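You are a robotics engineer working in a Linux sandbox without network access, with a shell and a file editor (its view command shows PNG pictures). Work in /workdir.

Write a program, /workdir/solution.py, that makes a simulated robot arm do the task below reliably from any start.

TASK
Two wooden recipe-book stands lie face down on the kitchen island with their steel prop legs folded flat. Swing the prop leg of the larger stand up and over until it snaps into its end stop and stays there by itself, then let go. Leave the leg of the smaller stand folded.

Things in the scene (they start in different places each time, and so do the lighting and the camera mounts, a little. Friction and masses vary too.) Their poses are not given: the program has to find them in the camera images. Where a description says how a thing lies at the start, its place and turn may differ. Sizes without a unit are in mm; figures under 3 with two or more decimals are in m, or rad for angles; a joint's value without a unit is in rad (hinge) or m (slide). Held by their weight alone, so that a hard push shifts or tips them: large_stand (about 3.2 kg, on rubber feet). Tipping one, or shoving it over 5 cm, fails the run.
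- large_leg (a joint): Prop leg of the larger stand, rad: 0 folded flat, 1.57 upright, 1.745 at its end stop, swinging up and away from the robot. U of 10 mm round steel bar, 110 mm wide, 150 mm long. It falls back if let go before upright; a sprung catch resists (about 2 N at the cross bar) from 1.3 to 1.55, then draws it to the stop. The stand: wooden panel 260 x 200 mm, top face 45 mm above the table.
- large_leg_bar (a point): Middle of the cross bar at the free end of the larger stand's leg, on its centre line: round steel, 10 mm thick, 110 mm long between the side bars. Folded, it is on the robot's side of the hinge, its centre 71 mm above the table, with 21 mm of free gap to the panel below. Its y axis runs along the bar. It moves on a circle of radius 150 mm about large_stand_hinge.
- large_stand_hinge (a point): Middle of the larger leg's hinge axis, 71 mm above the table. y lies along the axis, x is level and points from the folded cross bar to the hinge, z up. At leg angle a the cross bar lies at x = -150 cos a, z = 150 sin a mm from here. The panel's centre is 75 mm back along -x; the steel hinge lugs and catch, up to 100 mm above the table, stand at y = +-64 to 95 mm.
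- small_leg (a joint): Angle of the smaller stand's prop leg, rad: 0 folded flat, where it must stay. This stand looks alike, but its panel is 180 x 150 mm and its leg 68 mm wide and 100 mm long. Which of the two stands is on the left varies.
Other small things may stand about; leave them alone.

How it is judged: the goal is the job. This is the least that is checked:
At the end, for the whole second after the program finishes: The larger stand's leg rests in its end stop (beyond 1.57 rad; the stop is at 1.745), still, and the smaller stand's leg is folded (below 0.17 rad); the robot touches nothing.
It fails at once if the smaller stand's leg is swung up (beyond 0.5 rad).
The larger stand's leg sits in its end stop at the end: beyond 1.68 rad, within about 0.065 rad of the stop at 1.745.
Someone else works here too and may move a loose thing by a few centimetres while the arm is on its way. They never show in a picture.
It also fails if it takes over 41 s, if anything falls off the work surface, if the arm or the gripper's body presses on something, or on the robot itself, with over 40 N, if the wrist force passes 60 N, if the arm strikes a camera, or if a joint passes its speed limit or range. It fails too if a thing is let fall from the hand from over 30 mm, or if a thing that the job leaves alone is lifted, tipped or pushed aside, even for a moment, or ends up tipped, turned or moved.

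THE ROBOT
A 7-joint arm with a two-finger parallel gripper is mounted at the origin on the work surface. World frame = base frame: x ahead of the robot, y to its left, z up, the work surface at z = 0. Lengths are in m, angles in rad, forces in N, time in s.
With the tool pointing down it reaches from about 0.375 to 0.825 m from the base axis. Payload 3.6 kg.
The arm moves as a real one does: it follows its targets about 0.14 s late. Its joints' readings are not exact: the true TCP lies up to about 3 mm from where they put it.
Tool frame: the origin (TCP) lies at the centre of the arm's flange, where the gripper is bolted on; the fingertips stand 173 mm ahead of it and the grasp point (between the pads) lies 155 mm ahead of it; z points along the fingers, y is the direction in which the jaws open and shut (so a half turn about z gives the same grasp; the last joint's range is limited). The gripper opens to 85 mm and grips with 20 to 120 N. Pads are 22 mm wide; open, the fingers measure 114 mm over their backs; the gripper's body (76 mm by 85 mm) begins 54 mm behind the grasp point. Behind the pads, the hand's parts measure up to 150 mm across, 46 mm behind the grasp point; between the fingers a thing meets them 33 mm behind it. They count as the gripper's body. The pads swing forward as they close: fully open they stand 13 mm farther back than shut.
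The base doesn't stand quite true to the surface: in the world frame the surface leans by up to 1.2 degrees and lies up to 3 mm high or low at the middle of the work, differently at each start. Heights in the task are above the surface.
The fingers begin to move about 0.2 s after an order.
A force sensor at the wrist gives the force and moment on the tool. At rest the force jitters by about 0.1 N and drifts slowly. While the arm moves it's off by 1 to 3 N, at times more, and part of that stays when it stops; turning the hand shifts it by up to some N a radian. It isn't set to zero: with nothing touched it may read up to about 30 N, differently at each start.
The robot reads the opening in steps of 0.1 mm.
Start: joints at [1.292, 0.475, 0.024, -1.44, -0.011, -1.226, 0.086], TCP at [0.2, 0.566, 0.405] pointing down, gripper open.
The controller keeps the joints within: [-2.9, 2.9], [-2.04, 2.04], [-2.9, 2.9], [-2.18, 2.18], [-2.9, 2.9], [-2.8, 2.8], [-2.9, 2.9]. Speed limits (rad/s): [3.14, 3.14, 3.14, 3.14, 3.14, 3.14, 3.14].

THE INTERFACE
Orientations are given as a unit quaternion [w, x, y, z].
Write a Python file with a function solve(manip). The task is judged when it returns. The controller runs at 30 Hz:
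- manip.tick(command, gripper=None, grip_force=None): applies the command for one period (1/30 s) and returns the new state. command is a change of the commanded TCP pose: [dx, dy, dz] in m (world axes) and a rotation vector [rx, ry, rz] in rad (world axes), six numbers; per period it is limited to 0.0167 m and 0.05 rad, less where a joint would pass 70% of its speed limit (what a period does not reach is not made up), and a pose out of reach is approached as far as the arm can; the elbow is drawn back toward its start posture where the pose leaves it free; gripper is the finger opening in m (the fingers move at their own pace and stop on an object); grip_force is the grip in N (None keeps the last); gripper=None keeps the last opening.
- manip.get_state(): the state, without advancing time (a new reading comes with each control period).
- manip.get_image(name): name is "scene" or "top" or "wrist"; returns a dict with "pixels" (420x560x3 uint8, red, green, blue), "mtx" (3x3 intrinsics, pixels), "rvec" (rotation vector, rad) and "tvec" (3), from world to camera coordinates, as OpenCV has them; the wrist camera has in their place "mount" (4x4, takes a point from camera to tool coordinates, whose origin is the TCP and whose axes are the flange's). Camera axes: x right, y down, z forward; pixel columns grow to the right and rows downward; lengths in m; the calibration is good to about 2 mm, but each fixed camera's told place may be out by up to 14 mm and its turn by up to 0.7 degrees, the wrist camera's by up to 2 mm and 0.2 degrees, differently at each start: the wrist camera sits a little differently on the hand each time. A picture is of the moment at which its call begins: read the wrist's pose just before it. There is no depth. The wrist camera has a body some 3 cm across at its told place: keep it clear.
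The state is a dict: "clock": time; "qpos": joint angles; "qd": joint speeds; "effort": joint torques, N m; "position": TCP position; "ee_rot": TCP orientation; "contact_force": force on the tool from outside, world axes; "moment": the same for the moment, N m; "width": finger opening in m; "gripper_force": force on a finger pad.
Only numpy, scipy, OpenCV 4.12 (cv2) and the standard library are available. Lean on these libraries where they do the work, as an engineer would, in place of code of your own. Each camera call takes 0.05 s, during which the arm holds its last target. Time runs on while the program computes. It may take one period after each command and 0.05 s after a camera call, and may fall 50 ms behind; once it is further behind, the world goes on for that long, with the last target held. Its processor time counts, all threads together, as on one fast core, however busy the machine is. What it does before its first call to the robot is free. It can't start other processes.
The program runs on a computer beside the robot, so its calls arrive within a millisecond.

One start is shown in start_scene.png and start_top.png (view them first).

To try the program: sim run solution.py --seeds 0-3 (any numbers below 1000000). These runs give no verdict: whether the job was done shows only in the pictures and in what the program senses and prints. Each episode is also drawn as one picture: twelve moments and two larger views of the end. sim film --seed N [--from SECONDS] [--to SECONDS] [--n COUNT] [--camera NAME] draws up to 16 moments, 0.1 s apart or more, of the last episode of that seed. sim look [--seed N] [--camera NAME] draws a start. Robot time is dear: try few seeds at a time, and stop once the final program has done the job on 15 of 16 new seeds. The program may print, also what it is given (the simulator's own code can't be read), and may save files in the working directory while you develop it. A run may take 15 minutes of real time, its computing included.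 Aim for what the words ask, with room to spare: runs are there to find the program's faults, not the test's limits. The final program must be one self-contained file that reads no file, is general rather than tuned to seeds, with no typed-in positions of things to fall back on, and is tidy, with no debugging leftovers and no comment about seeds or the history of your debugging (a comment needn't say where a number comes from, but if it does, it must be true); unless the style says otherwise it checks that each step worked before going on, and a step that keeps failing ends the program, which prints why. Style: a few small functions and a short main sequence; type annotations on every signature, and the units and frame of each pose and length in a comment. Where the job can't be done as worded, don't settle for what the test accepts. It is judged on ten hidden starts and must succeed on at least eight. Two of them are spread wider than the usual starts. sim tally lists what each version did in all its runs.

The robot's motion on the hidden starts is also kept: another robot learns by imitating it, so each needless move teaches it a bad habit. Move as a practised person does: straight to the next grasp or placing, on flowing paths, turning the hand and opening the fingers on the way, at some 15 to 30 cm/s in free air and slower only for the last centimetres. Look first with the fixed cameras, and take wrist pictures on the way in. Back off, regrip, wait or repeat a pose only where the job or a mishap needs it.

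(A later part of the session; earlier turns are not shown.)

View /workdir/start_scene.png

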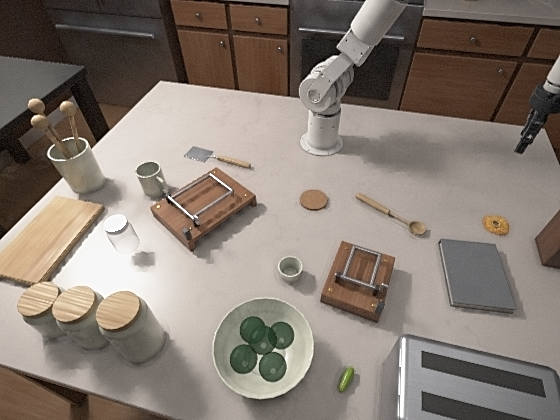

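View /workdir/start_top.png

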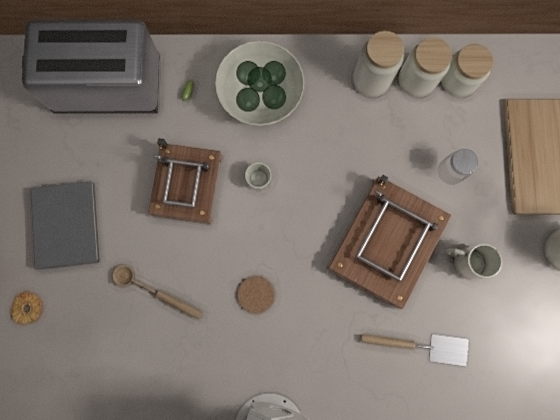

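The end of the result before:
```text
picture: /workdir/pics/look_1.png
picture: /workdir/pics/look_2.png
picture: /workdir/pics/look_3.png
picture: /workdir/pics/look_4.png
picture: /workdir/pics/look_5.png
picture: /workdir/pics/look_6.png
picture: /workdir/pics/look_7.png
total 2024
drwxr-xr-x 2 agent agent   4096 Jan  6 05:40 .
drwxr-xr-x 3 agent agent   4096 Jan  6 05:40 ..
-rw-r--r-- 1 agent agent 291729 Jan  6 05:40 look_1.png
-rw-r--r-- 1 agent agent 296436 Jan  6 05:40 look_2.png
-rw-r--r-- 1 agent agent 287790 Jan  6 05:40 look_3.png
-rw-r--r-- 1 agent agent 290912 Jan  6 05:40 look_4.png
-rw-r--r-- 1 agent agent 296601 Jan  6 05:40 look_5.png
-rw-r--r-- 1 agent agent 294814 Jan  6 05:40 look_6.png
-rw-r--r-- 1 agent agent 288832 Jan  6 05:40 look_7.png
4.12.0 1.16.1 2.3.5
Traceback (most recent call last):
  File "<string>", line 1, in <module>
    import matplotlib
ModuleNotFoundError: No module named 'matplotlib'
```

```bash
cd /workdir; python3 -c "
import cv2,numpy as np
I=[cv2.imread(f'pics/look_{i}.png') for i in range(1,8)]
print([i.shape for i in I])
cv2.imwrite('m.png',np.vstack([np.hstack(I[0:3]),np.hstack(I[3:6])]))"
```

View /workdir/m.png

View /workdir/pics/look_7.png

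```text
[(420, 560, 3), (420, 560, 3), (420, 560, 3), (420, 560, 3), (420, 560, 3), (420, 560, 3), (420, 560, 3)]
```

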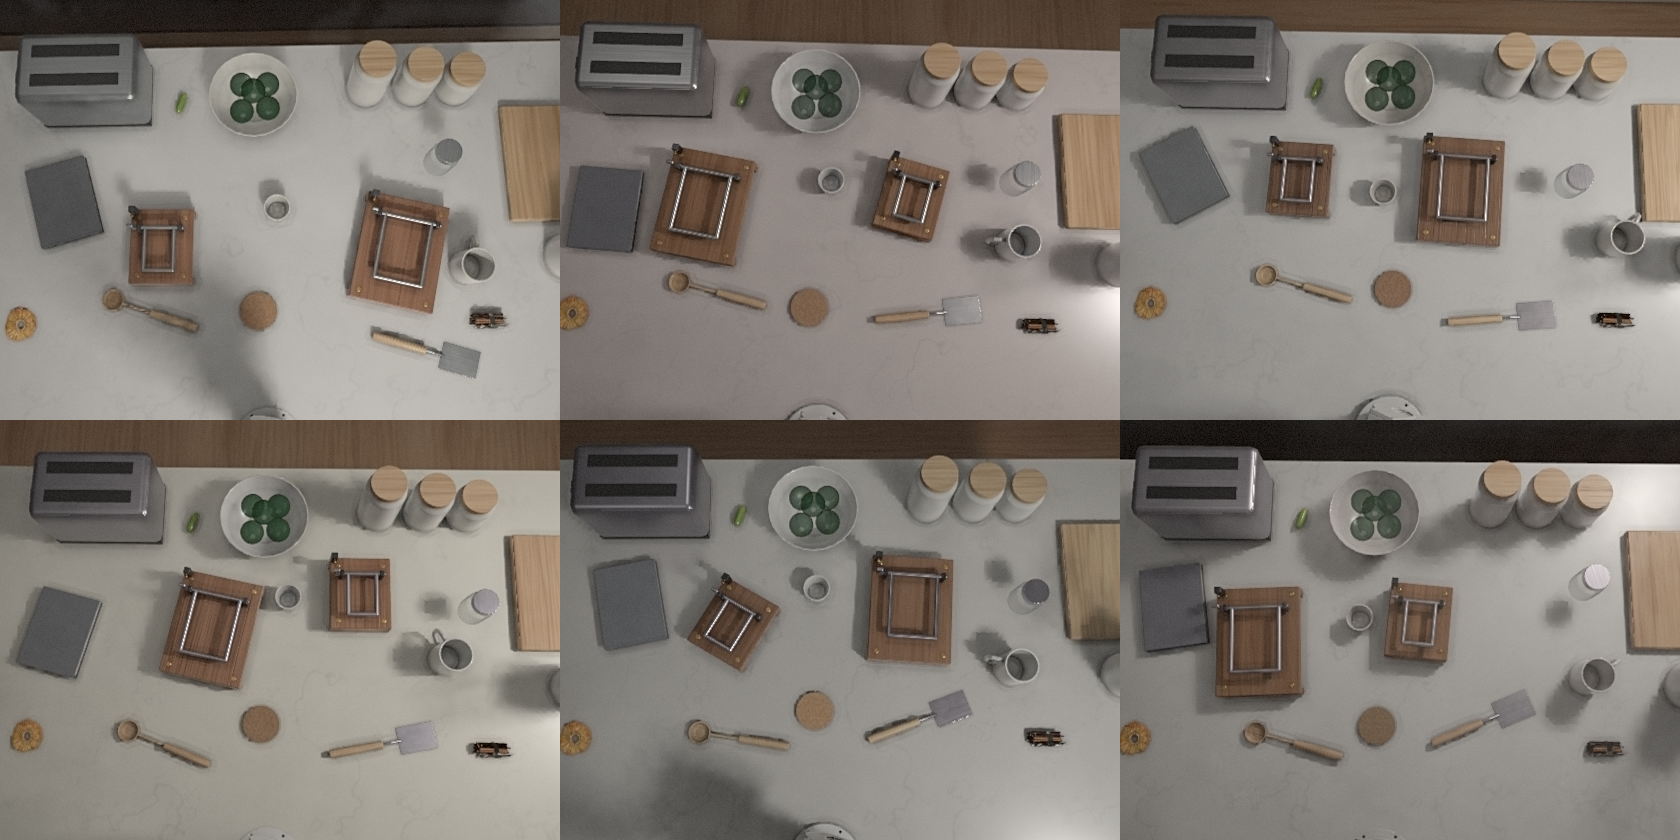

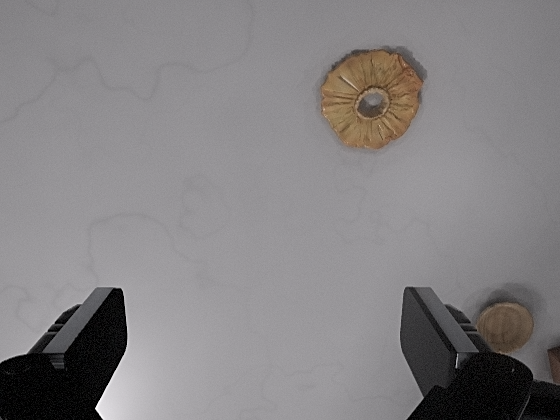

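```bash
cd /workdir; mkdir -p data; cat > probe.py <<'E'
import numpy as np, pickle, time, os
def solve(manip):
    d={'s':manip.get_state()}
    for n in ('top','scene','wrist'):
        d[n]=manip.get_image(n)
    np.set_printoptions(precision=4,suppress=True)
    print(d['s'])
    for n in ('top','scene','wrist'):
        print(n,{k:v for k,v in d[n].items() if k!='pixels'})
    k=len(os.listdir('/workdir/data'))
    pickle.dump(d,open(f'/workdir/data/p{time.time_ns()}.pkl','wb'))
E
sim run probe.py --seeds 1-2; ls data
```

```text
seed 1: ran (1.45 s)
  peaks (forces smoothed over 0.04 s; joint_speed as a share of its limit): {'wrist_N': 0.29, 'joint_speed': 0.0}
  printed:
    {'clock': 0.0, 'qpos': array([ 1.2957,  0.4755,  0.0263, -1.4438, -0.0083, -1.2267,  0.0867]), 'qd': array([-0.0096, -0.0008, -0.0038,  0.0007, -0.0022,  0.0004,  0.0007]), 'effort': array([ -1.1298, -47.9068,  -2.4691,  13.7842,  -1.1763,   0.1557,
             0.0212]), 'position': array([0.1959, 0.5661, 0.403 ]), 'ee_rot': array([-0.0002,  0.8151,  0.5793, -0.003 ]), 'contact_force': array([  1.785 , -11.1775,  -5.0963]), 'moment': array([-0.1245,  0.036 , -0.1324]), 'gripper_force': 0.0, 'width': 0.085455}
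    top {'mtx': array([[511.3497,   0.    , 272.722 ],
           [  0.    , 511.3497, 221.1545],
           [  0.    ,   0.    ,   1.    ]]), 'rvec': array([ 2.1134, -2.157 ,  0.1638]), 'tvec': array([0.0071, 0.5057, 1.188 ])}
    scene {'mtx': array([[347.585 ,   0.    , 284.3812],
           [  0.    , 347.585 , 212.237 ],
           [  0.    ,   0.    ,   1.    ]]), 'rvec': array([ 1.6236,  2.0093, -0.7403]), 'tvec': array([ 0.1044, -0.3065,  1.3228])}
    wrist {'mtx': array([[464.0911,   0.    , 272.5482],
           [  0.    , 464.0911, 208.7194],
           [  0.    ,   0.    ,   1.    ]]), 'mount': array([[-0.0003, -0.9614, -0.2753,  0.071 ],
           [ 1.    , -0.0003, -0.0001,  0.0013],
           [ 0.0001, -0.2753,  0.9614,  0.0294],
           [ 0.    ,  0.    ,  0.    ,  1.    ]])}
seed 2: ran (1.45 s)
  peaks (forces smoothed over 0.04 s; joint_speed as a share of its limit): {'wrist_N': 0.01, 'joint_speed': 0.0}
  printed:
    {'clock': 0.0, 'qpos': array([ 1.29  ,  0.4756,  0.0264, -1.4438, -0.0114, -1.2239,  0.0842]), 'qd': array([ 0.0007, -0.0002,  0.0008, -0.0012,  0.0004,  0.0011,  0.    ]), 'effort': array([  0.024 , -48.8531,  -2.504 ,  13.5203,  -1.6816,   0.0139,
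            -0.0037]), 'position': array([0.1996, 0.5653, 0.4032]), 'ee_rot': array([-0.    ,  0.8157,  0.5784, -0.001 ]), 'contact_force': array([ -0.4542,  -4.3182, -16.948 ]), 'moment': array([ 0.1467,  0.2339, -0.0643]), 'gripper_force': 0.0, 'width': 0.085455}
    top {'mtx': array([[511.3497,   0.    , 272.722 ],
           [  0.    , 511.3497, 221.1545],
           [  0.    ,   0.    ,   1.    ]]), 'rvec': array([ 2.1478, -2.1177,  0.2019]), 'tvec': array([-0.0337,  0.5226,  1.1891])}
    scene {'mtx': array([[347.585 ,   0.    , 284.3812],
           [  0.    , 347.585 , 212.237 ],
           [  0.    ,   0.    ,   1.    ]]), 'rvec': array([ 1.5952,  2.0801, -0.7416]), 'tvec': array([ 0.1491, -0.3129,  1.3373])}
    wrist {'mtx': array([[464.0911,   0.    , 272.5482],
           [  0.    , 464.0911, 208.7194],
           [  0.    ,   0.    ,   1.    ]]), 'mount': array([[-0.0003, -0.9614, -0.2753,  0.071 ],
           [ 1.    , -0.0003, -0.0001,  0.0013],
           [ 0.0001, -0.2753,  0.9614,  0.0294],
           [ 0.    ,  0.    ,  0.    ,  1.    ]])}
2 run
p1799214052568801831.pkl
p1799214052681700972.pkl
```

```bash
cd /workdir; python3 -c "
import cv2,numpy as np,pickle,glob
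np.set_printoptions(precision=3,suppress=True)
rows=[]
for f in sorted(glob.glob('data/*.pkl')):
    d=pickle.load(open(f,'rb'))
    for n in ('top','scene'):
        R=cv2.Rodrigues(d[n]['rvec'])[0]; print(n,-R.T@d[n]['tvec'],R[2])
    c=d['top'];R=cv2.Rodrigues(c['rvec'])[0]
    # rectified
    H=c['mtx']@np.c_[R[:,0],R[:,1],R[:,2]*0.045+c['tvec']]
    A=np.array([[0,-.0007,.85],[-.0007,0,.55],[0,0,1]])
    rows.append(cv2.warpPerspective(c['pixels'][...,::-1],H@A,(1570,800),flags=cv2.WARP_INVERSE_MAP|cv2.INTER_CUBIC))
cv2.imwrite('m.png',np.vstack(rows))
"
```

View /workdir/m.png

```text
top [ 0.304 -0.015  1.263] [ 0.177 -0.009 -0.984]
scene [1.094 0.134 0.833] [-0.615 -0.16  -0.772]
top [ 0.31  -0.009  1.253] [ 0.159  0.005 -0.987]
scene [1.099 0.114 0.796] [-0.644 -0.126 -0.754]
```

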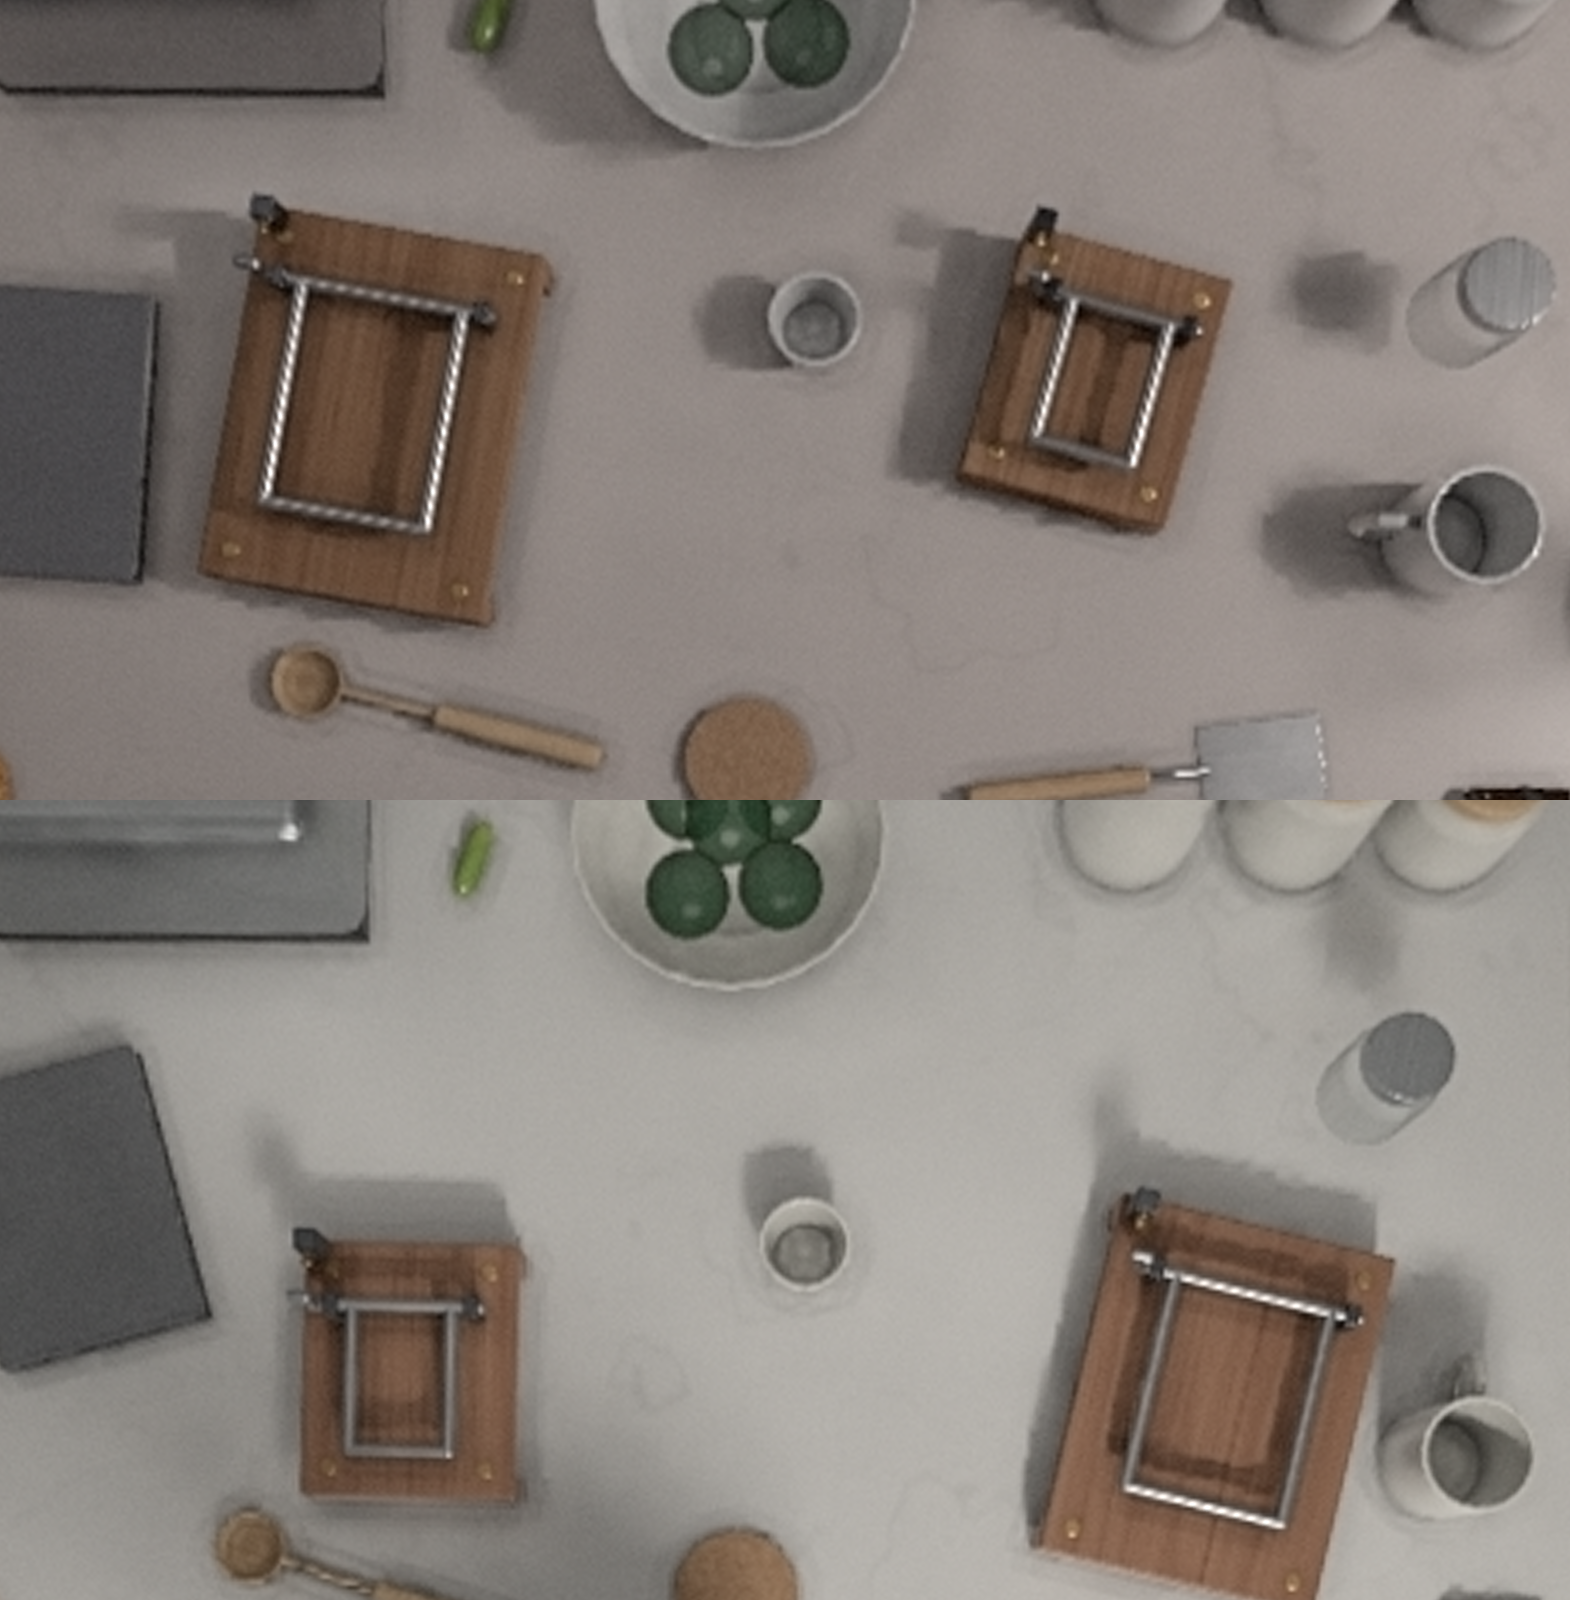

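```bash
cd /workdir; cat > perc.py <<'E'
from dataclasses import dataclass
from typing import Any, Optional

import cv2
import numpy as np
from scipy.optimize import least_squares
from scipy.spatial.transform import Rotation

cv2.setNumThreads(1)
LEG_LENGTH, LEG_WIDTH, BAR_RADIUS, HINGE_HEIGHT = 0.150, 0.110, 0.005, 0.071
UP = np.array([0.0, 0.0, 1.0])

@dataclass
class View:
    wood: np.ndarray
    matrix: np.ndarray
    eye: np.ndarray

def make_view(image, state=None):
    if "mount" in image:
        tool = np.eye(4)
        tool[:3, :3] = Rotation.from_quat(state["ee_rot"], scalar_first=True).as_matrix()
        tool[:3, 3] = state["position"]
        ext = np.linalg.inv(tool @ image["mount"])[:3]
    else:
        ext = np.c_[cv2.Rodrigues(np.asarray(image["rvec"]))[0], image["tvec"]]
    rgb = cv2.GaussianBlur(image["pixels"].astype(np.float32), (0, 0), 0.7)
    wood = (rgb[..., 0] - rgb[..., 2]) / (rgb[..., 0] + rgb[..., 2] + 20)
    return View(wood, image["mtx"] @ ext, -ext[:, :3].T @ ext[:, 3])

def search(view, centre, half, yaws, cell=0.003):
    n = int(2*half/cell)
    grid = np.array([[cell,0,centre[0]-half],[0,cell,centre[1]-half],[0,0,centre[2]],[0,0,1]])
    flat = cv2.warpPerspective(view.wood, view.matrix@grid, (n,n), flags=cv2.WARP_INVERSE_MAP|cv2.INTER_LINEAR)
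    steel = np.minimum(cv2.morphologyEx(flat, cv2.MORPH_BLACKHAT, cv2.getStructuringElement(cv2.MORPH_ELLIPSE,(7,7))),0.15)
    r = int(0.11/cell)
    X,Y = np.meshgrid(*[np.arange(-r,r+1)*cell]*2)
    best=[]
    for yaw in yaws:
        c,s=np.cos(yaw),np.sin(yaw)
        d=np.abs(np.maximum(np.abs(c*X+s*Y)-LEG_LENGTH/2,np.abs(c*Y-s*X)-LEG_WIDTH/2))
        t=np.interp(d,[0.003,0.007,0.015,0.018],[1,-.5,-.5,0]).astype(np.float32)
        _,sc,_,loc=cv2.minMaxLoc(cv2.matchTemplate(steel,t/t[t>0].sum(),cv2.TM_CCORR))
        best.append((sc,yaw,(grid@[loc[0]+r,loc[1]+r,1])[:3]))
    return max(best,key=lambda b:b[0]),flat,steel
E
cat > t1.py <<'E'
from perc import *
import pickle,glob,time
D=[pickle.load(open(f,'rb')) for f in sorted(glob.glob('data/p*.pkl'))]
ims=[d['top'] for d in D]
for f in ['start_top.png']+[f'pics/look_{i}.png' for i in range(3,7)]:
    ims.append(dict(ims[0],pixels=cv2.imread(f)[...,::-1]))
out=[]
for im in ims:
    v=make_view(im);t=time.time()
    b,flat,steel=search(v,np.array([.55,0,.071]),.55,np.radians(np.arange(-75,76,4)))
    print(b,time.time()-t)
    out.append(np.vstack([flat*600,steel*1500]))
cv2.imwrite('m.png',np.hstack(out[:5]))
E
python3 t1.py
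```

View /workdir/m.png

```text
(0.11587405204772949, np.float64(-0.19198621771937624), array([0.561, 0.29 , 0.071])) 0.04239463806152344
(0.10679739713668823, np.float64(-0.2617993877991494), array([ 0.429, -0.304,  0.071])) 0.040036678314208984
(0.10759463906288147, np.float64(-0.47123889803846897), array([ 0.48 , -0.313,  0.071])) 0.039542436599731445
(0.08622633665800095, np.float64(-0.05235987755982989), array([ 0.606, -0.193,  0.071])) 0.04046177864074707
(0.10548263788223267, np.float64(-0.19198621771937624), array([0.555, 0.122, 0.071])) 0.04006195068359375
(0.08164648711681366, np.float64(-0.05235987755982989), array([ 0.612, -0.217,  0.071])) 0.04029703140258789
(0.09439536929130554, np.float64(0.08726646259971647), array([0.522, 0.299, 0.071])) 0.0401308536529541
[ WARN:0@0.641] global loadsave.cpp:1063 imwrite_ Unsupported depth image for selected encoder is fallbacked to CV_8U.
```

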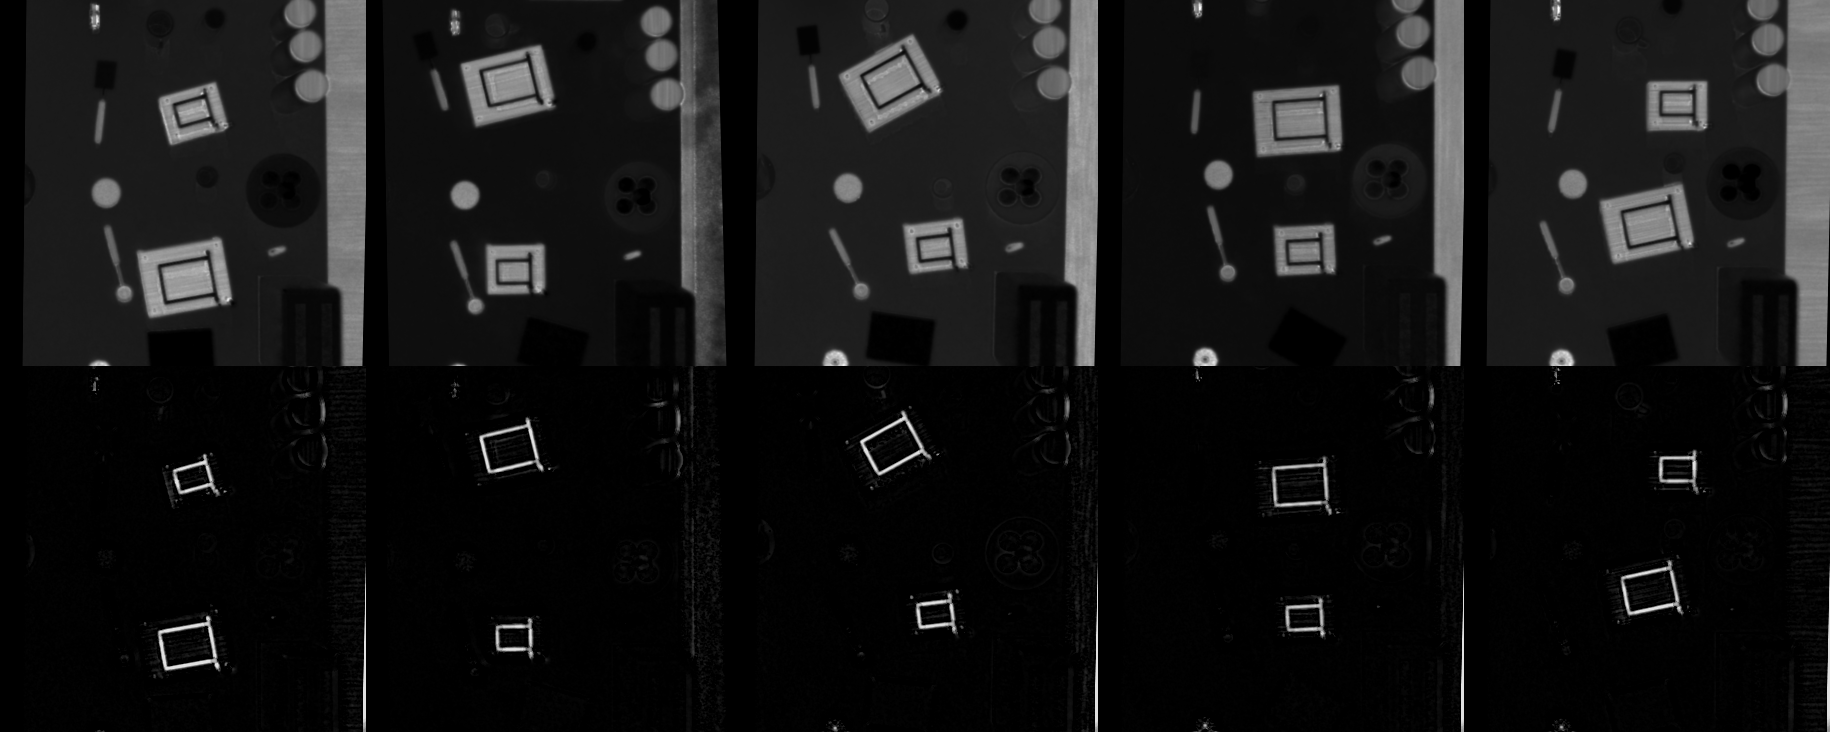

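```bash
cd /workdir; cat > rec.py <<'E'

import pickle as _pk, time as _tm
class _Rec:
    def __init__(s,m): s.m=m; s.log=[]; s.imgs=[]
    def tick(s,c,gripper=None,grip_force=None):
        st=s.m.tick(c,gripper=gripper,grip_force=grip_force); s.log.append((np.array(c),gripper,st)); return st
    def get_state(s): return s.m.get_state()
    def get_image(s,n):
        st=s.m.get_state(); im=s.m.get_image(n); s.imgs.append((n,st,im,len(s.log))); return im
_solve=solve
def solve(manip):
    r=_Rec(manip)
    try: _solve(r)
    finally:
        name=f'/workdir/data/r{int(r.log[0][2]["contact_force"][0]*1000)%100000:05d}_{_tm.time_ns()%10**6}.pkl'
        _pk.dump((r.log,r.imgs),open(name,'wb')); print(name)
E
cat > fly.py <<'E'
DT=1/30
def solve(manip):
    s=manip.get_state()
    (sc,yaw,c),_,_=search(make_view(manip.get_image('top')),np.array([.55,0,.071]),.55,np.radians(np.arange(-75,76,4)))
    print(sc,yaw,c)
    ex=np.array([np.cos(yaw),np.sin(yaw),0]); bar=c-.075*ex
    st=dict(p=np.array(s['position']),R=Rotation.from_quat(s['ee_rot'],scalar_first=True),v=np.zeros(3))
    Rg=Rotation.from_euler('xz',[np.pi,yaw+np.pi/2])
    def go(g,thru,w=None):
        while True:
            d=g-st['p'];n=np.linalg.norm(d)
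            if n<max(thru,.0005):break
            vd=d/n*min(.28,np.sqrt(2*.5*(n+thru)),(n+thru)*8)
            dv=vd-st['v'];st['v']=st['v']+dv*min(1,.9*DT/np.linalg.norm(dv+1e-9))
            r=(Rg*st['R'].inv()).as_rotvec();r*=min(.15,.02/(np.linalg.norm(r)+1e-9))
            st['p']=st['p']+st['v']*DT;st['R']=Rotation.from_rotvec(r)*st['R']
            manip.tick(np.r_[st['v']*DT,r],gripper=w)
    def hold(n):
        st['v']*=0
        for i in range(n):manip.tick(np.zeros(6))
    if bar[1]<.1: go(np.array([.44,.2,.405]),.08)
    go(bar+.04*ex+UP*.33,.03);manip.get_image('wrist')
    go(bar+.04*ex+UP*.33,0);hold(15);manip.get_image('wrist')
    go(bar+.02*ex+UP*.28,0);hold(15);manip.get_image('wrist')
    go(bar+UP*.24,0,.05);hold(15);manip.get_image('wrist')
    go(bar+UP*.21,0,.05);hold(15);manip.get_image('wrist')
    print(st['p']-manip.get_state()['position'])
    manip.get_image('top')
E
cat perc.py fly.py rec.py > dev.py; sim run dev.py --seeds 1-2
```

```text
seed 1: ran (9.05 s)
  peaks (forces smoothed over 0.04 s; joint_speed as a share of its limit): {'wrist_N': 1.94, 'joint_speed': 0.24}
  printed:
    0.10679739713668823 -0.2617993877991494 [ 0.429 -0.304  0.071]
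    [-0.00417605  0.00032974 -0.00124736]
    /workdir/data/r01479_129632.pkl
seed 2: ran (7.68 s)
  peaks (forces smoothed over 0.04 s; joint_speed as a share of its limit): {'wrist_N': 1.59, 'joint_speed': 0.2}
  printed:
    0.11587405204772949 -0.19198621771937624 [0.561 0.29  0.071]
    [-0.00038832 -0.00036324 -0.00149378]
    /workdir/data/r99716_827820.pkl
seed 1 drawn, picture: /workdir/pics/film_4_1.png
seed 2 drawn, picture: /workdir/pics/film_4_2.png
2 run
```

```bash
cd /workdir; cat > t2.py <<'E'
from perc import *
import pickle,glob,time
np.set_printoptions(precision=2,suppress=True,linewidth=150)
rows=[]
for f in sorted(glob.glob('data/r*.pkl')):
    log,imgs=pickle.load(open(f,'rb'))
    W=[i for i in imgs if i[0]=='wrist']
    rows.append(np.hstack([W[k][2]['pixels'][...,::-1] for k in (0,2,4)]))
    rows.append(np.hstack([np.dstack([np.clip(make_view(W[k][2],W[k][1]).wood*600,0,255).astype(np.uint8)]*3) for k in (0,2,4)]))
    P=np.array([l[2]['position'] for l in log]);C=imgs[0][1]['position']+np.cumsum([l[0][:3] for l in log],0)
    for i in list(range(0,len(log),8))+list(range(len(log)-6,len(log))): print(i,round(log[i][2]['clock'],3),P[i]*1e3,(C[max(i-4,0)]-P[i])*1e3,log[i][2]['contact_force'],log[i][2]['width'])
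cv2.imwrite('m.png',np.vstack(rows))
E
python3 t2.py
```

View /workdir/m.png

View /workdir/pics/film_4_1.png

```text
0 0.083 [195.81 566.11 403.03] [ 0.61 -0.85 -0.  ] [  1.48 -10.92  -5.22] 0.085455
8 0.35 [206.62 552.59 404.43] [-2.42  1.02 -1.35] [  1.03 -10.23  -4.6 ] 0.085455
16 0.617 [244.22 498.49 405.4 ] [-2.67 -0.9  -2.01] [  1.24 -10.21  -5.44] 0.085455
24 0.883 [285.88 436.45 405.91] [-2.9  -0.98 -2.19] [  1.61 -10.89  -5.2 ] 0.085455
32 1.15 [327.27 374.14 406.29] [-2.87 -0.78 -2.23] [  0.97 -11.49  -6.35] 0.085455
40 1.417 [368.84 312.26 406.63] [-3.01 -1.02 -2.23] [  2.83 -10.95  -5.27] 0.085455
48 1.683 [406.33 248.8  406.62] [-1.95 -0.55 -1.94] [  2.52 -10.36  -4.98] 0.085455
56 1.95 [412.35 173.05 406.55] [-5.15  1.88 -2.29] [  3.33 -10.23  -5.65] 0.085455
64 2.217 [409.12 101.42 406.13] [-3.82 -1.13 -2.39] [  3.1  -10.78  -6.02] 0.085455
72 2.483 [407.5   26.71 405.59] [-4.11 -1.06 -2.37] [  2.75 -10.67  -5.68] 0.085455
80 2.75 [403.43 -48.02 405.  ] [-1.95 -0.97 -2.29] [  1.95 -11.29  -3.87] 0.085455
88 3.017 [ 401.94 -122.05  404.64] [-2.37 -1.58 -2.45] [  2.2  -11.06  -5.57] 0.085455
96 3.283 [ 400.23 -196.43  404.34] [-2.57 -1.84 -2.67] [  2.66 -10.32  -5.72] 0.085455
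104 3.6 [ 394.63 -276.01  404.26] [ 1.16  4.62 -3.1 ] [  0.34 -12.03  -6.1 ] 0.085455
112 3.867 [ 397.01 -294.98  403.4 ] [-1.81  0.43 -2.4 ] [  1.86 -10.88  -5.49] 0.085455
120 4.183 [ 399.95 -295.01  402.  ] [-4.75  0.46 -1.  ] [  2.08 -10.98  -5.17] 0.085455
128 4.45 [ 393.96 -293.73  386.91] [-4.15  0.51  0.15] [  1.93 -11.13  -4.42] 0.085455
136 4.717 [ 381.93 -290.75  360.3 ] [-4.33  0.56 -4.85] [  2.19 -11.08  -5.47] 0.085455
144 4.983 [ 380.33 -290.09  353.54] [-4.31  0.29 -2.17] [  1.76 -11.61  -4.78] 0.085455
152 5.25 [ 380.5  -290.29  351.53] [-4.48  0.49 -0.15] [  1.98 -10.82  -5.26] 0.085455
160 5.567 [ 379.13 -289.96  350.05] [-3.54  0.28  0.43] [  3.29 -10.69  -3.88] 0.085455
168 5.833 [ 365.32 -286.48  325.64] [-4.17  0.66 -5.11] [  1.98 -10.97  -5.33] 0.054135
176 6.1 [ 361.14 -285.14  314.54] [-4.2   0.44 -2.75] [  1.94 -10.79  -4.91] 0.04995
184 6.367 [ 360.98 -284.94  312.98] [-4.22  0.3  -1.55] [  1.71 -11.08  -5.33] 0.04995
192 6.683 [ 361.02 -285.08  311.97] [-4.25  0.43 -0.54] [  1.81 -11.15  -5.04] 0.04995
200 6.95 [ 360.58 -285.08  292.55] [-3.96  0.47 -3.23] [  1.36 -10.64  -5.32] 0.04995
208 7.217 [ 360.64 -285.06  283.77] [-4.08  0.47 -2.07] [  2.04 -10.74  -5.13] 0.04995
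216 7.483 [ 360.75 -284.83  282.92] [-4.19  0.24 -1.55] [  1.85 -11.    -4.95] 0.04995
216 7.483 [ 360.75 -284.83  282.92] [-4.19  0.24 -1.55] [  1.85 -11.    -4.95] 0.04995
217 7.517 [ 360.76 -284.81  282.85] [-4.2   0.22 -1.48] [  1.81 -10.92  -4.9 ] 0.04995
218 7.55 [ 360.76 -284.83  282.81] [-4.2   0.24 -1.44] [  1.88 -11.14  -5.03] 0.04995
219 7.583 [ 360.75 -284.85  282.77] [-4.19  0.26 -1.4 ] [  1.78 -11.21  -4.91] 0.04995
220 7.617 [ 360.74 -284.88  282.73] [-4.18  0.29 -1.36] [  1.69 -10.86  -5.19] 0.04995
221 7.65 [ 360.74 -284.89  282.68] [-4.18  0.3  -1.31] [  1.99 -11.16  -5.03] 0.04995
0 0.083 [199.58 565.34 403.22] [ 0.77 -0.63 -0.02] [ -0.28  -4.38 -17.15] 0.085455
8 0.35 [209.6  556.26 404.45] [ 1.57 -0.44 -1.32] [ -1.59  -4.33 -17.25] 0.085455
16 0.617 [260.24 515.93 404.43] [ 2.96 -2.84 -1.65] [ -0.98  -3.57 -17.22] 0.085455
24 0.883 [318.3  469.04 404.11] [ 2.59 -3.34 -1.73] [  0.72  -4.68 -16.12] 0.085455
32 1.15 [375.54 421.   404.2 ] [ 3.05 -2.7  -2.2 ] [ -0.58  -4.81 -15.59] 0.085455
40 1.417 [432.56 373.26 404.81] [ 3.72 -2.36 -3.2 ] [  0.47  -5.16 -19.12] 0.085455
48 1.733 [499.44 317.5  404.3 ] [-5.46  6.01 -3.08] [ -0.41  -4.71 -17.62] 0.085455
56 2.0 [528.32 294.98 403.13] [ 1.72 -1.09 -2.16] [ -0.78  -3.5  -17.4 ] 0.085455
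64 2.267 [527.04 299.53 402.51] [ 0.51 -3.6  -1.52] [ -0.07  -4.52 -16.96] 0.085455
72 2.533 [527.03 299.2  401.48] [-0.02 -2.82 -0.48] [ -0.43  -4.14 -17.07] 0.085455
80 2.85 [527.44 297.   401.89] [-0.44 -0.61 -0.9 ] [ -0.38  -4.14 -16.77] 0.085455
88 3.117 [520.75 295.17 383.51] [-1.53  2.82 -1.95] [ -0.05  -4.16 -16.9 ] 0.085455
96 3.383 [508.84 300.09 359.01] [-0.52  0.13 -4.72] [ -0.47  -4.55 -16.93] 0.085455
104 3.65 [507.06 301.47 353.59] [ 0.1  -1.   -2.22] [ -0.47  -4.36 -16.92] 0.085455
112 3.917 [507.03 301.51 352.92] [ 0.13 -1.04 -1.55] [ -0.6   -4.24 -16.72] 0.085455
120 4.233 [506.08 300.48 348.38] [-0.23  0.24  0.31] [ -0.39  -4.23 -15.93] 0.085455
128 4.5 [493.92 300.8  320.51] [-3.13  2.84 -2.55] [ -1.22  -3.56 -16.68] 0.05049
136 4.767 [487.23 306.38 313.42] [ 0.43 -2.12 -1.84] [ -0.08  -4.22 -17.  ] 0.04995
144 5.033 [487.03 306.16 312.95] [ 0.56 -1.89 -1.52] [ -0.65  -4.24 -17.45] 0.04995
152 5.35 [488.12 304.37 311.87] [-0.53 -0.1  -0.44] [ -0.38  -4.29 -16.26] 0.04995
160 5.617 [487.85 304.39 289.48] [-0.43 -0.09 -2.37] [ -0.49  -4.33 -17.08] 0.04995
168 5.883 [487.86 304.57 283.26] [-0.48 -0.26 -1.75] [ -0.19  -4.62 -16.86] 0.04995
176 6.15 [487.8  304.66 282.93] [-0.42 -0.35 -1.56] [ -0.45  -4.07 -16.75] 0.04995
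175 6.117 [487.8  304.65 282.94] [-0.42 -0.34 -1.57] [ -0.59  -4.28 -16.81] 0.04995
176 6.15 [487.8  304.66 282.93] [-0.42 -0.35 -1.56] [ -0.45  -4.07 -16.75] 0.04995
177 6.183 [487.79 304.67 282.91] [-0.41 -0.36 -1.54] [ -0.55  -4.18 -16.75] 0.04995
178 6.217 [487.79 304.67 282.9 ] [-0.41 -0.36 -1.53] [ -0.34  -4.42 -16.8 ] 0.04995
179 6.25 [487.78 304.67 282.89] [-0.4  -0.36 -1.51] [ -0.34  -4.43 -16.9 ] 0.04995
180 6.283 [487.78 304.67 282.88] [-0.4  -0.36 -1.5 ] [ -0.47  -4.22 -16.83] 0.04995
```

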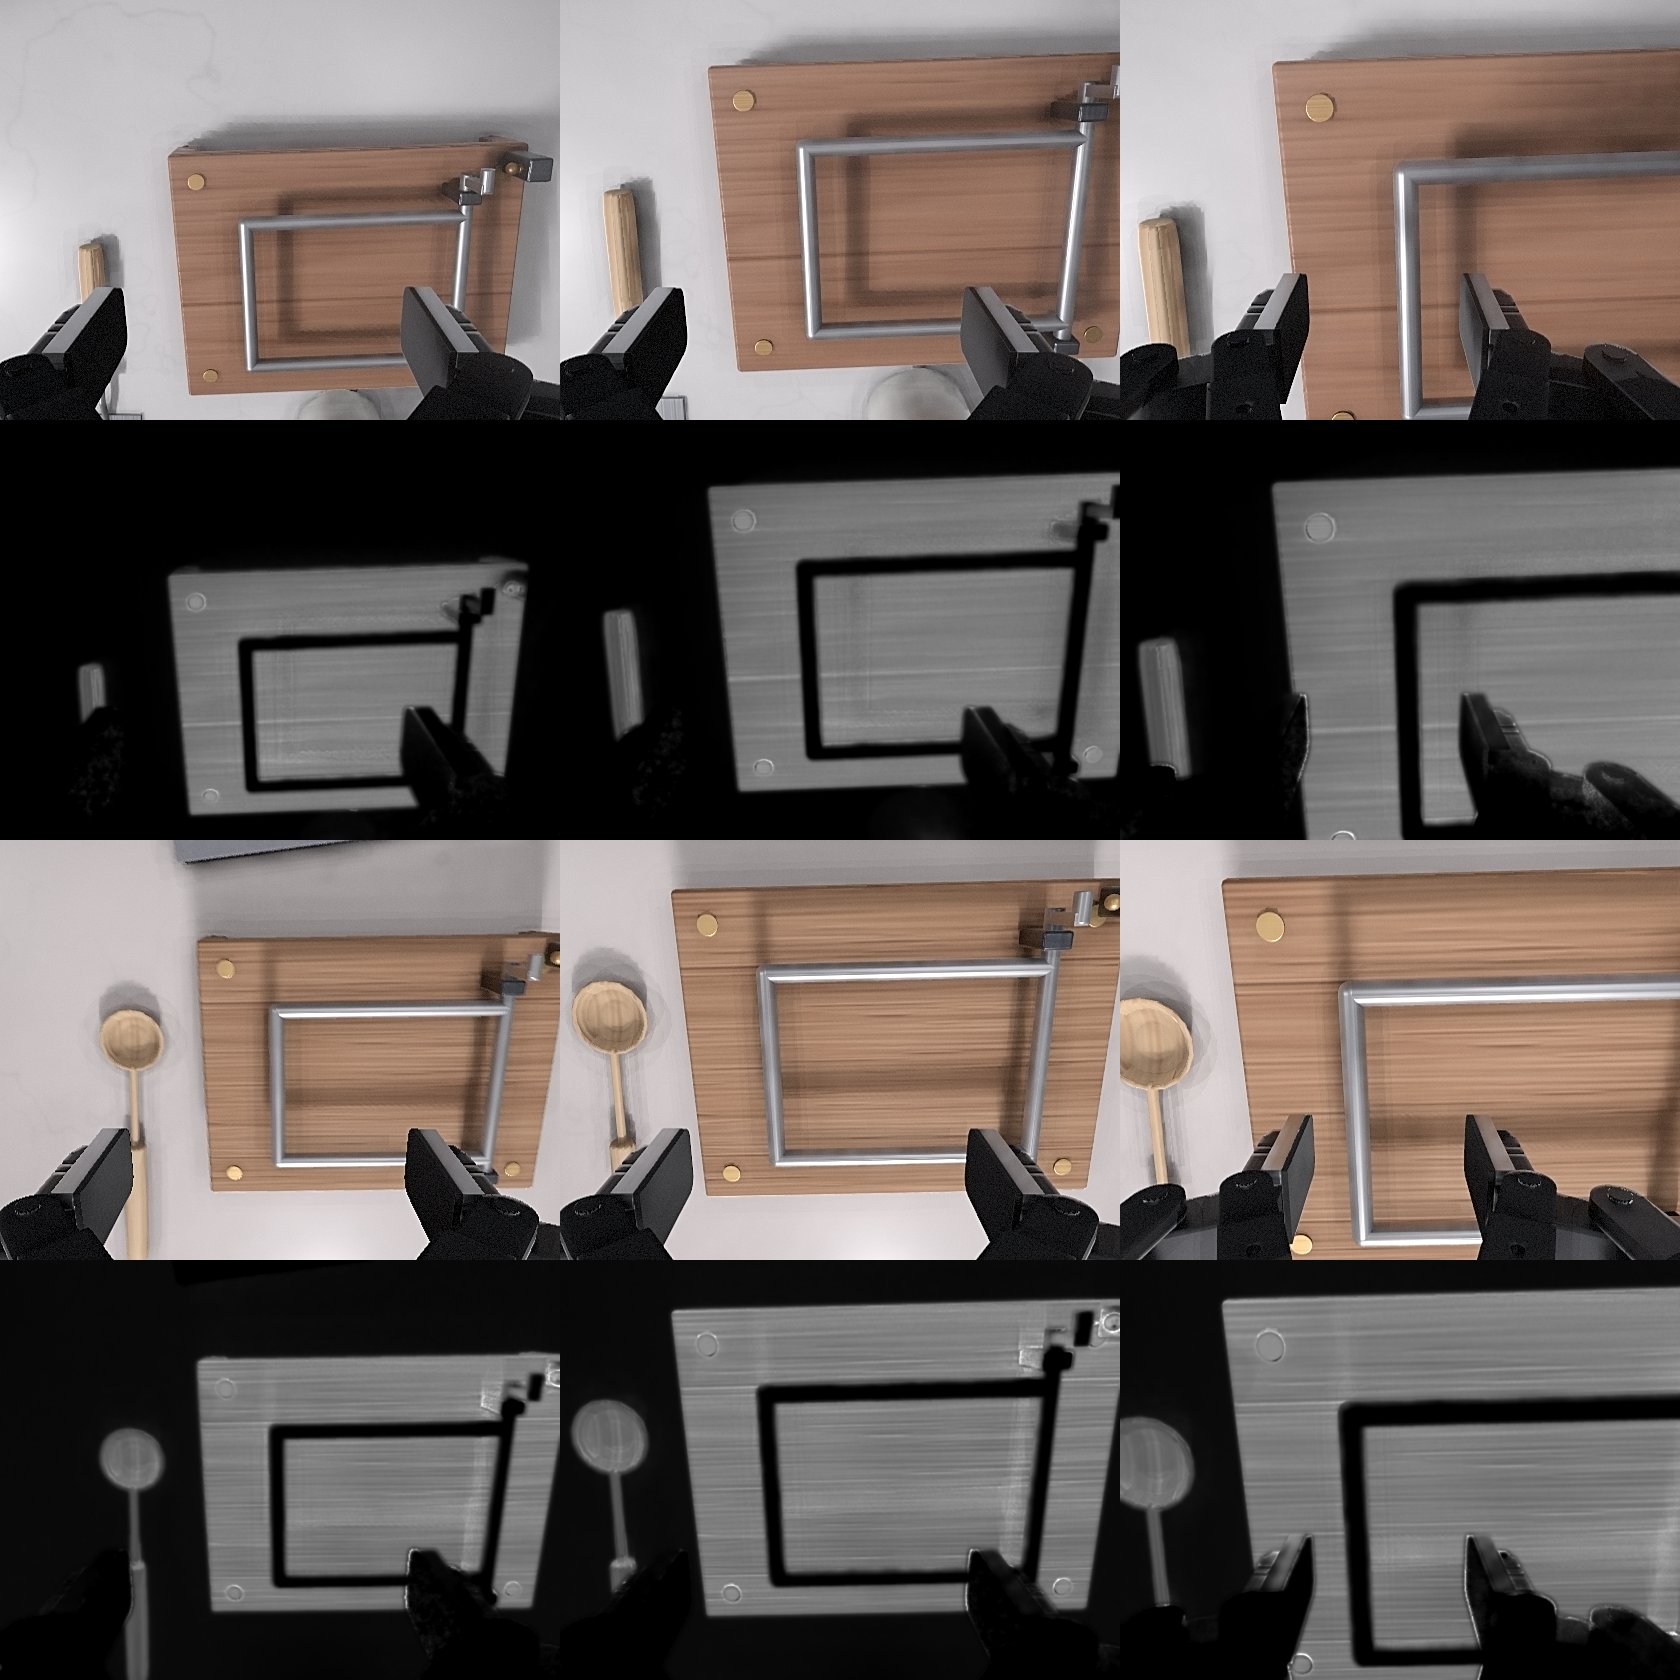

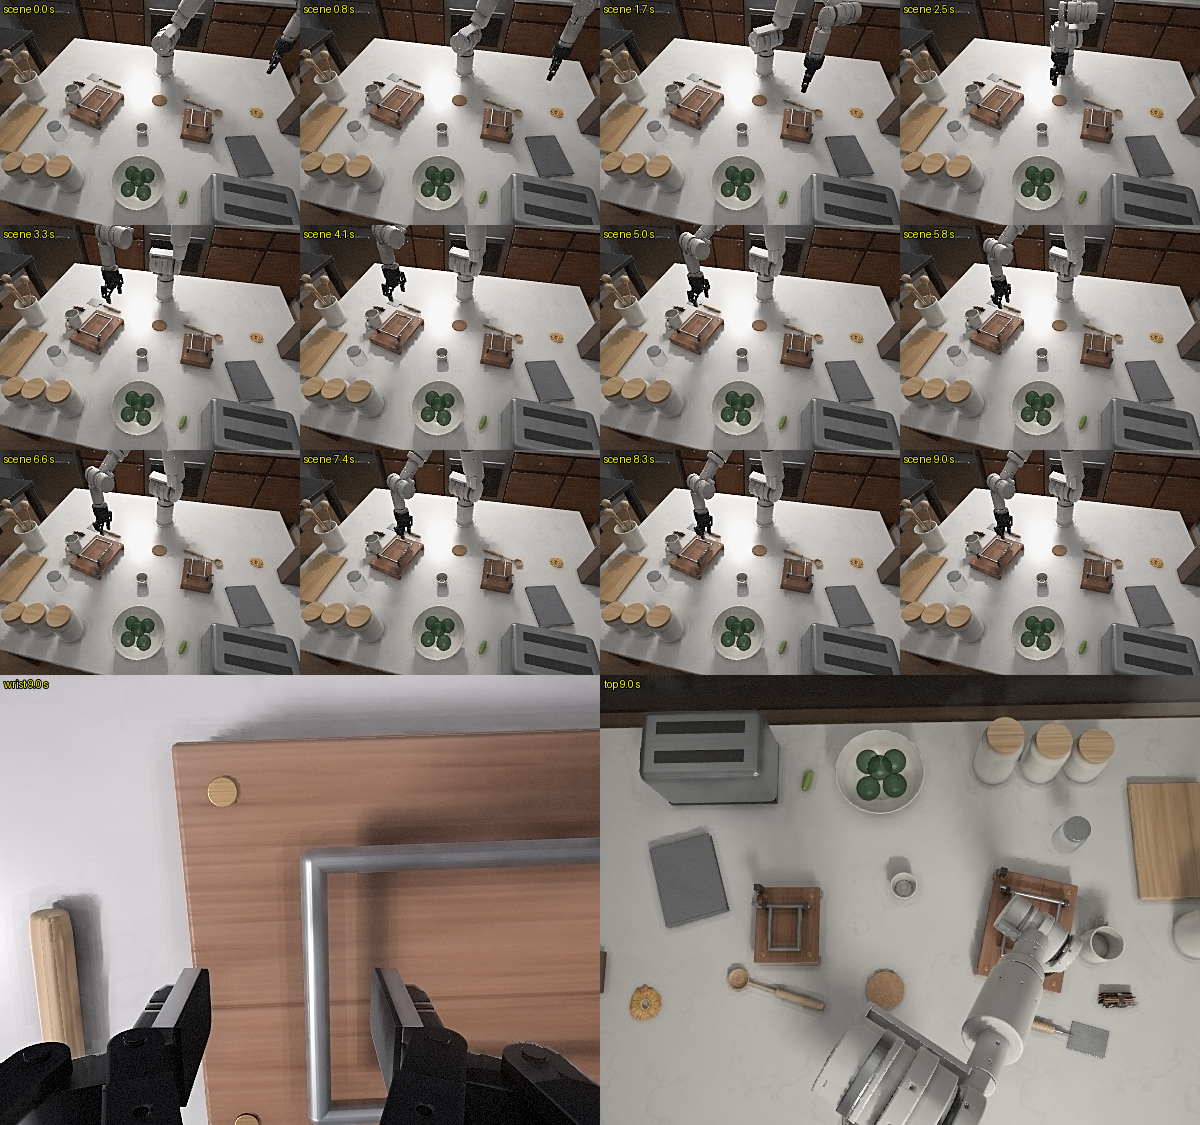

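```bash
cd /workdir; cat >> perc.py <<'E'

def project(view, pts):
    h = pts @ view.matrix[:, :3].T + view.matrix[:, 3]
    return h[..., :2] / h[..., 2:]

def bar_offsets(view, pts, along, reach=0.008):
    step=0.0005
    across = np.cross(along, pts - view.eye); across /= np.linalg.norm(across, axis=1, keepdims=True)
    w = round(BAR_RADIUS/step); k = round(reach/step); m=4
    t = np.arange(-k-w-m, k+w+m+1)*step
    uv = project(view, pts[:, None] + t[:, None]*across[:, None]).astype(np.float32)
    prof = cv2.remap(view.wood, uv, None, cv2.INTER_LINEAR)
    rise = prof[:, 2*m:] - prof[:, :-2*m]
    rise = cv2.blur(rise,(7,1))
    left, right = -rise[:, :-2*w], rise[:, 2*w:]
    best = (left+right).argmax(1); i=np.arange(len(pts))
    ok = (np.minimum(left,right)[i,best] > 0.06)&(best>0)&(best<2*k)
    return pts + ((best-k)*step)[:, None]*across, across, ok

def outline(W=LEG_WIDTH,L=LEG_LENGTH):
    u=np.linspace(-1,1,16)
    pts=np.vstack([np.c_[0*u+x,u*(W/2-.014),0*u] for x in (0,L)]+[np.c_[L/2+u*(L/2-.014),0*u+y,0*u] for y in (-W/2,W/2)])
    return pts,np.repeat([[0,1.,0],[1.,0,0]],32,0)

def fit(view,p,mode):
    def model(q):
        R=Rotation.from_euler('zyx',[q[3],q[4] if 't' in mode else 0,q[5] if 't' in mode else 0]).as_matrix()
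        pts,al=outline(q[6] if 'w' in mode else LEG_WIDTH)
        return pts@R.T+q[:3],al@R.T
    for it in range(2):
        pts,al=model(p)
        seen,across,ok=bar_offsets(view,pts,al)
        n=np.cross(al,seen-view.eye);n/=np.linalg.norm(n,axis=1,keepdims=True)
        p0=p.copy()
        r=least_squares(lambda q:np.r_[((model(q)[0]-seen)*n).sum(1)[ok],(q-p0)*1e-3],p,loss='soft_l1',f_scale=.0005)
        p=r.x
    return p,ok.reshape(4,-1).sum(1),r.fun.std()*1e3
E
cat > t3.py <<'E'
from perc import *
import pickle,glob,time
np.set_printoptions(precision=1,suppress=True,linewidth=150)
for f in sorted(glob.glob('data/r*.pkl')):
    log,imgs=pickle.load(open(f,'rb'))
    (sc,yaw,c),_,_=search(make_view(imgs[0][2]),np.array([.55,0,.071]),.55,np.radians(np.arange(-75,76,4)))
    for mode in ('','t','tw'):
      for n,st,im,_ in imgs[1:-1]:
        t=time.time();v=make_view(im,st)
        (s2,y2,c2),_,_=search(v,c,.19,yaw+np.radians(np.arange(-15,16,3)))
        b=c2-.075*np.array([np.cos(y2),np.sin(y2),0])
        p,ok,sd=fit(v,np.r_[b,y2,0,0,.11],mode)
        print(mode,round(s2,3),b*1e3,p*1e3,ok,round(sd,2),round(time.time()-t,3))
E
python3 t3.py
```

```text
 0.108 [ 363.6 -310.4   71. ] [ 363.9 -306.6   74.8 -226.5    0.     0.   110. ] [16 10 13 16] 0.36 0.024
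 0.119 [ 363.6 -310.4   71. ] [ 363.4 -306.3   74.5 -231.9    0.     0.   110. ] [16 16 14 16] 0.33 0.023
 0.109 [ 363.6 -310.4   71. ] [ 363.4 -306.4   74.1 -230.2    0.     0.   110. ] [16 16 10 16] 0.39 0.022
 0.069 [ 363.6 -307.4   71. ] [ 363.8 -305.7   75.3 -227.5    0.     0.   110. ] [16  0  4 14] 0.69 0.022
 0.058 [ 363.6 -307.4   71. ] [ 369.3 -271.7  247.  -210.2    0.     0.   110. ] [0 0 0 0] 0.0 0.02
t 0.108 [ 363.6 -310.4   71. ] [ 364.4 -306.    76.4 -233.8   23.1   -8.9  110. ] [16 10 13 16] 0.06 0.023
t 0.119 [ 363.6 -310.4   71. ] [ 364.  -306.    77.  -233.5   29.4   -5.6  110. ] [16 16 14 16] 0.08 0.024
t 0.109 [ 363.6 -310.4   71. ] [ 363.9 -305.7   76.9 -234.9   27.5   -5.3  110. ] [16 16  9 16] 0.08 0.024
t 0.069 [ 363.6 -307.4   71. ] [ 381.1 -215.3  319.   -41.  -195.7 1310.5  110. ] [0 0 0 0] 0.0 0.056
t 0.058 [ 363.6 -307.4   71. ] [ 369.2 -272.3  243.4 -210.8    0.6    6.2  110. ] [0 0 0 0] 0.0 0.021
tw 0.108 [ 363.6 -310.4   71. ] [ 364.2 -306.3   75.9 -233.4   18.1    3.6  110.9] [16 10 13 16] 0.06 0.023
tw 0.119 [ 363.6 -310.4   71. ] [ 363.9 -306.2   76.6 -232.7   24.5    0.6  110.3] [16 16 14 16] 0.06 0.023
tw 0.109 [ 363.6 -310.4   71. ] [ 363.6 -306.5   74.8 -232.3   10.9    1.6  111.1] [16 16 10 16] 0.08 0.026
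tw 0.069 [ 363.6 -307.4   71. ] [ 381.1 -216.9  282.9 -209.5    0.4   -1.8    0.3] [0 0 0 0] 0.0 0.028
tw 0.058 [ 363.6 -307.4   71. ] [ 367.6 -279.6  243.4 -210.6   -0.5    6.6  124.8] [0 0 0 0] 0.0 0.024
 0.107 [474.4 294.3  71. ] [ 473.4  294.6   76.4 -171.6    0.     0.   110. ] [16 16 10 16] 0.25 0.022
 0.117 [474.4 294.3  71. ] [ 472.5  294.9   75.9 -171.4    0.     0.   110. ] [16 16 16 16] 0.14 0.022
 0.107 [474.4 294.3  71. ] [ 472.5  295.3   76.2 -174.2    0.     0.   110. ] [16 16 13 16] 0.23 0.028
 0.077 [470.7 290.4  71. ] [ 472.2  294.8   75.9 -167.9    0.     0.   110. ] [16  0  5 16] 0.14 0.023
 0.068 [470.7 290.4  71. ] [ 472.2  294.8   75.9 -168.1    0.     0.   110. ] [16  0  5 14] 0.07 0.023
t 0.107 [474.4 294.3  71. ] [ 473.4  294.9   77.9 -170.6    4.1   16.7  110. ] [16 16 10 16] 0.11 0.023
t 0.117 [474.4 294.3  71. ] [ 472.5  294.9   76.1 -171.5   -1.6    6.1  110. ] [16 16 16 16] 0.12 0.024
t 0.107 [474.4 294.3  71. ] [ 472.5  295.2   76.6 -174.2   -0.3   12.7  110. ] [16 16 13 16] 0.14 0.025
t 0.077 [470.7 290.4  71. ] [ 484.1  320.9  166.2 -183.3  -51.   627.4  110. ] [16  0  5 15] 0.12 0.057
t 0.068 [470.7 290.4  71. ] [ 473.8  297.6   86.5 -177.1   17.6  107.4  110. ] [16  0  5 13] 0.11 0.03
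tw 0.107 [474.4 294.3  71. ] [ 473.2  293.9   75.1 -167.   -16.7   30.   111.5] [16 16 10 16] 0.0 0.021
tw 0.117 [474.4 294.3  71. ] [ 472.4  294.7   75.7 -170.3   -6.3   18.4  110.6] [16 16 16 16] 0.1 0.024
tw 0.107 [474.4 294.3  71. ] [ 472.2  294.7   75.3 -171.   -13.4   20.4  110.8] [16 16 13 16] 0.14 0.025
tw 0.077 [470.7 290.4  71. ] [ 487.4  335.7  177.6 -148.8   55.5 -261.7   52.6] [0 0 0 0] 0.0 0.046
tw 0.068 [470.7 290.4  71. ] [ 487.4  335.3  162.4 -151.4   51.  -229.3   52.5] [0 0 0 0] 0.0 0.044
```

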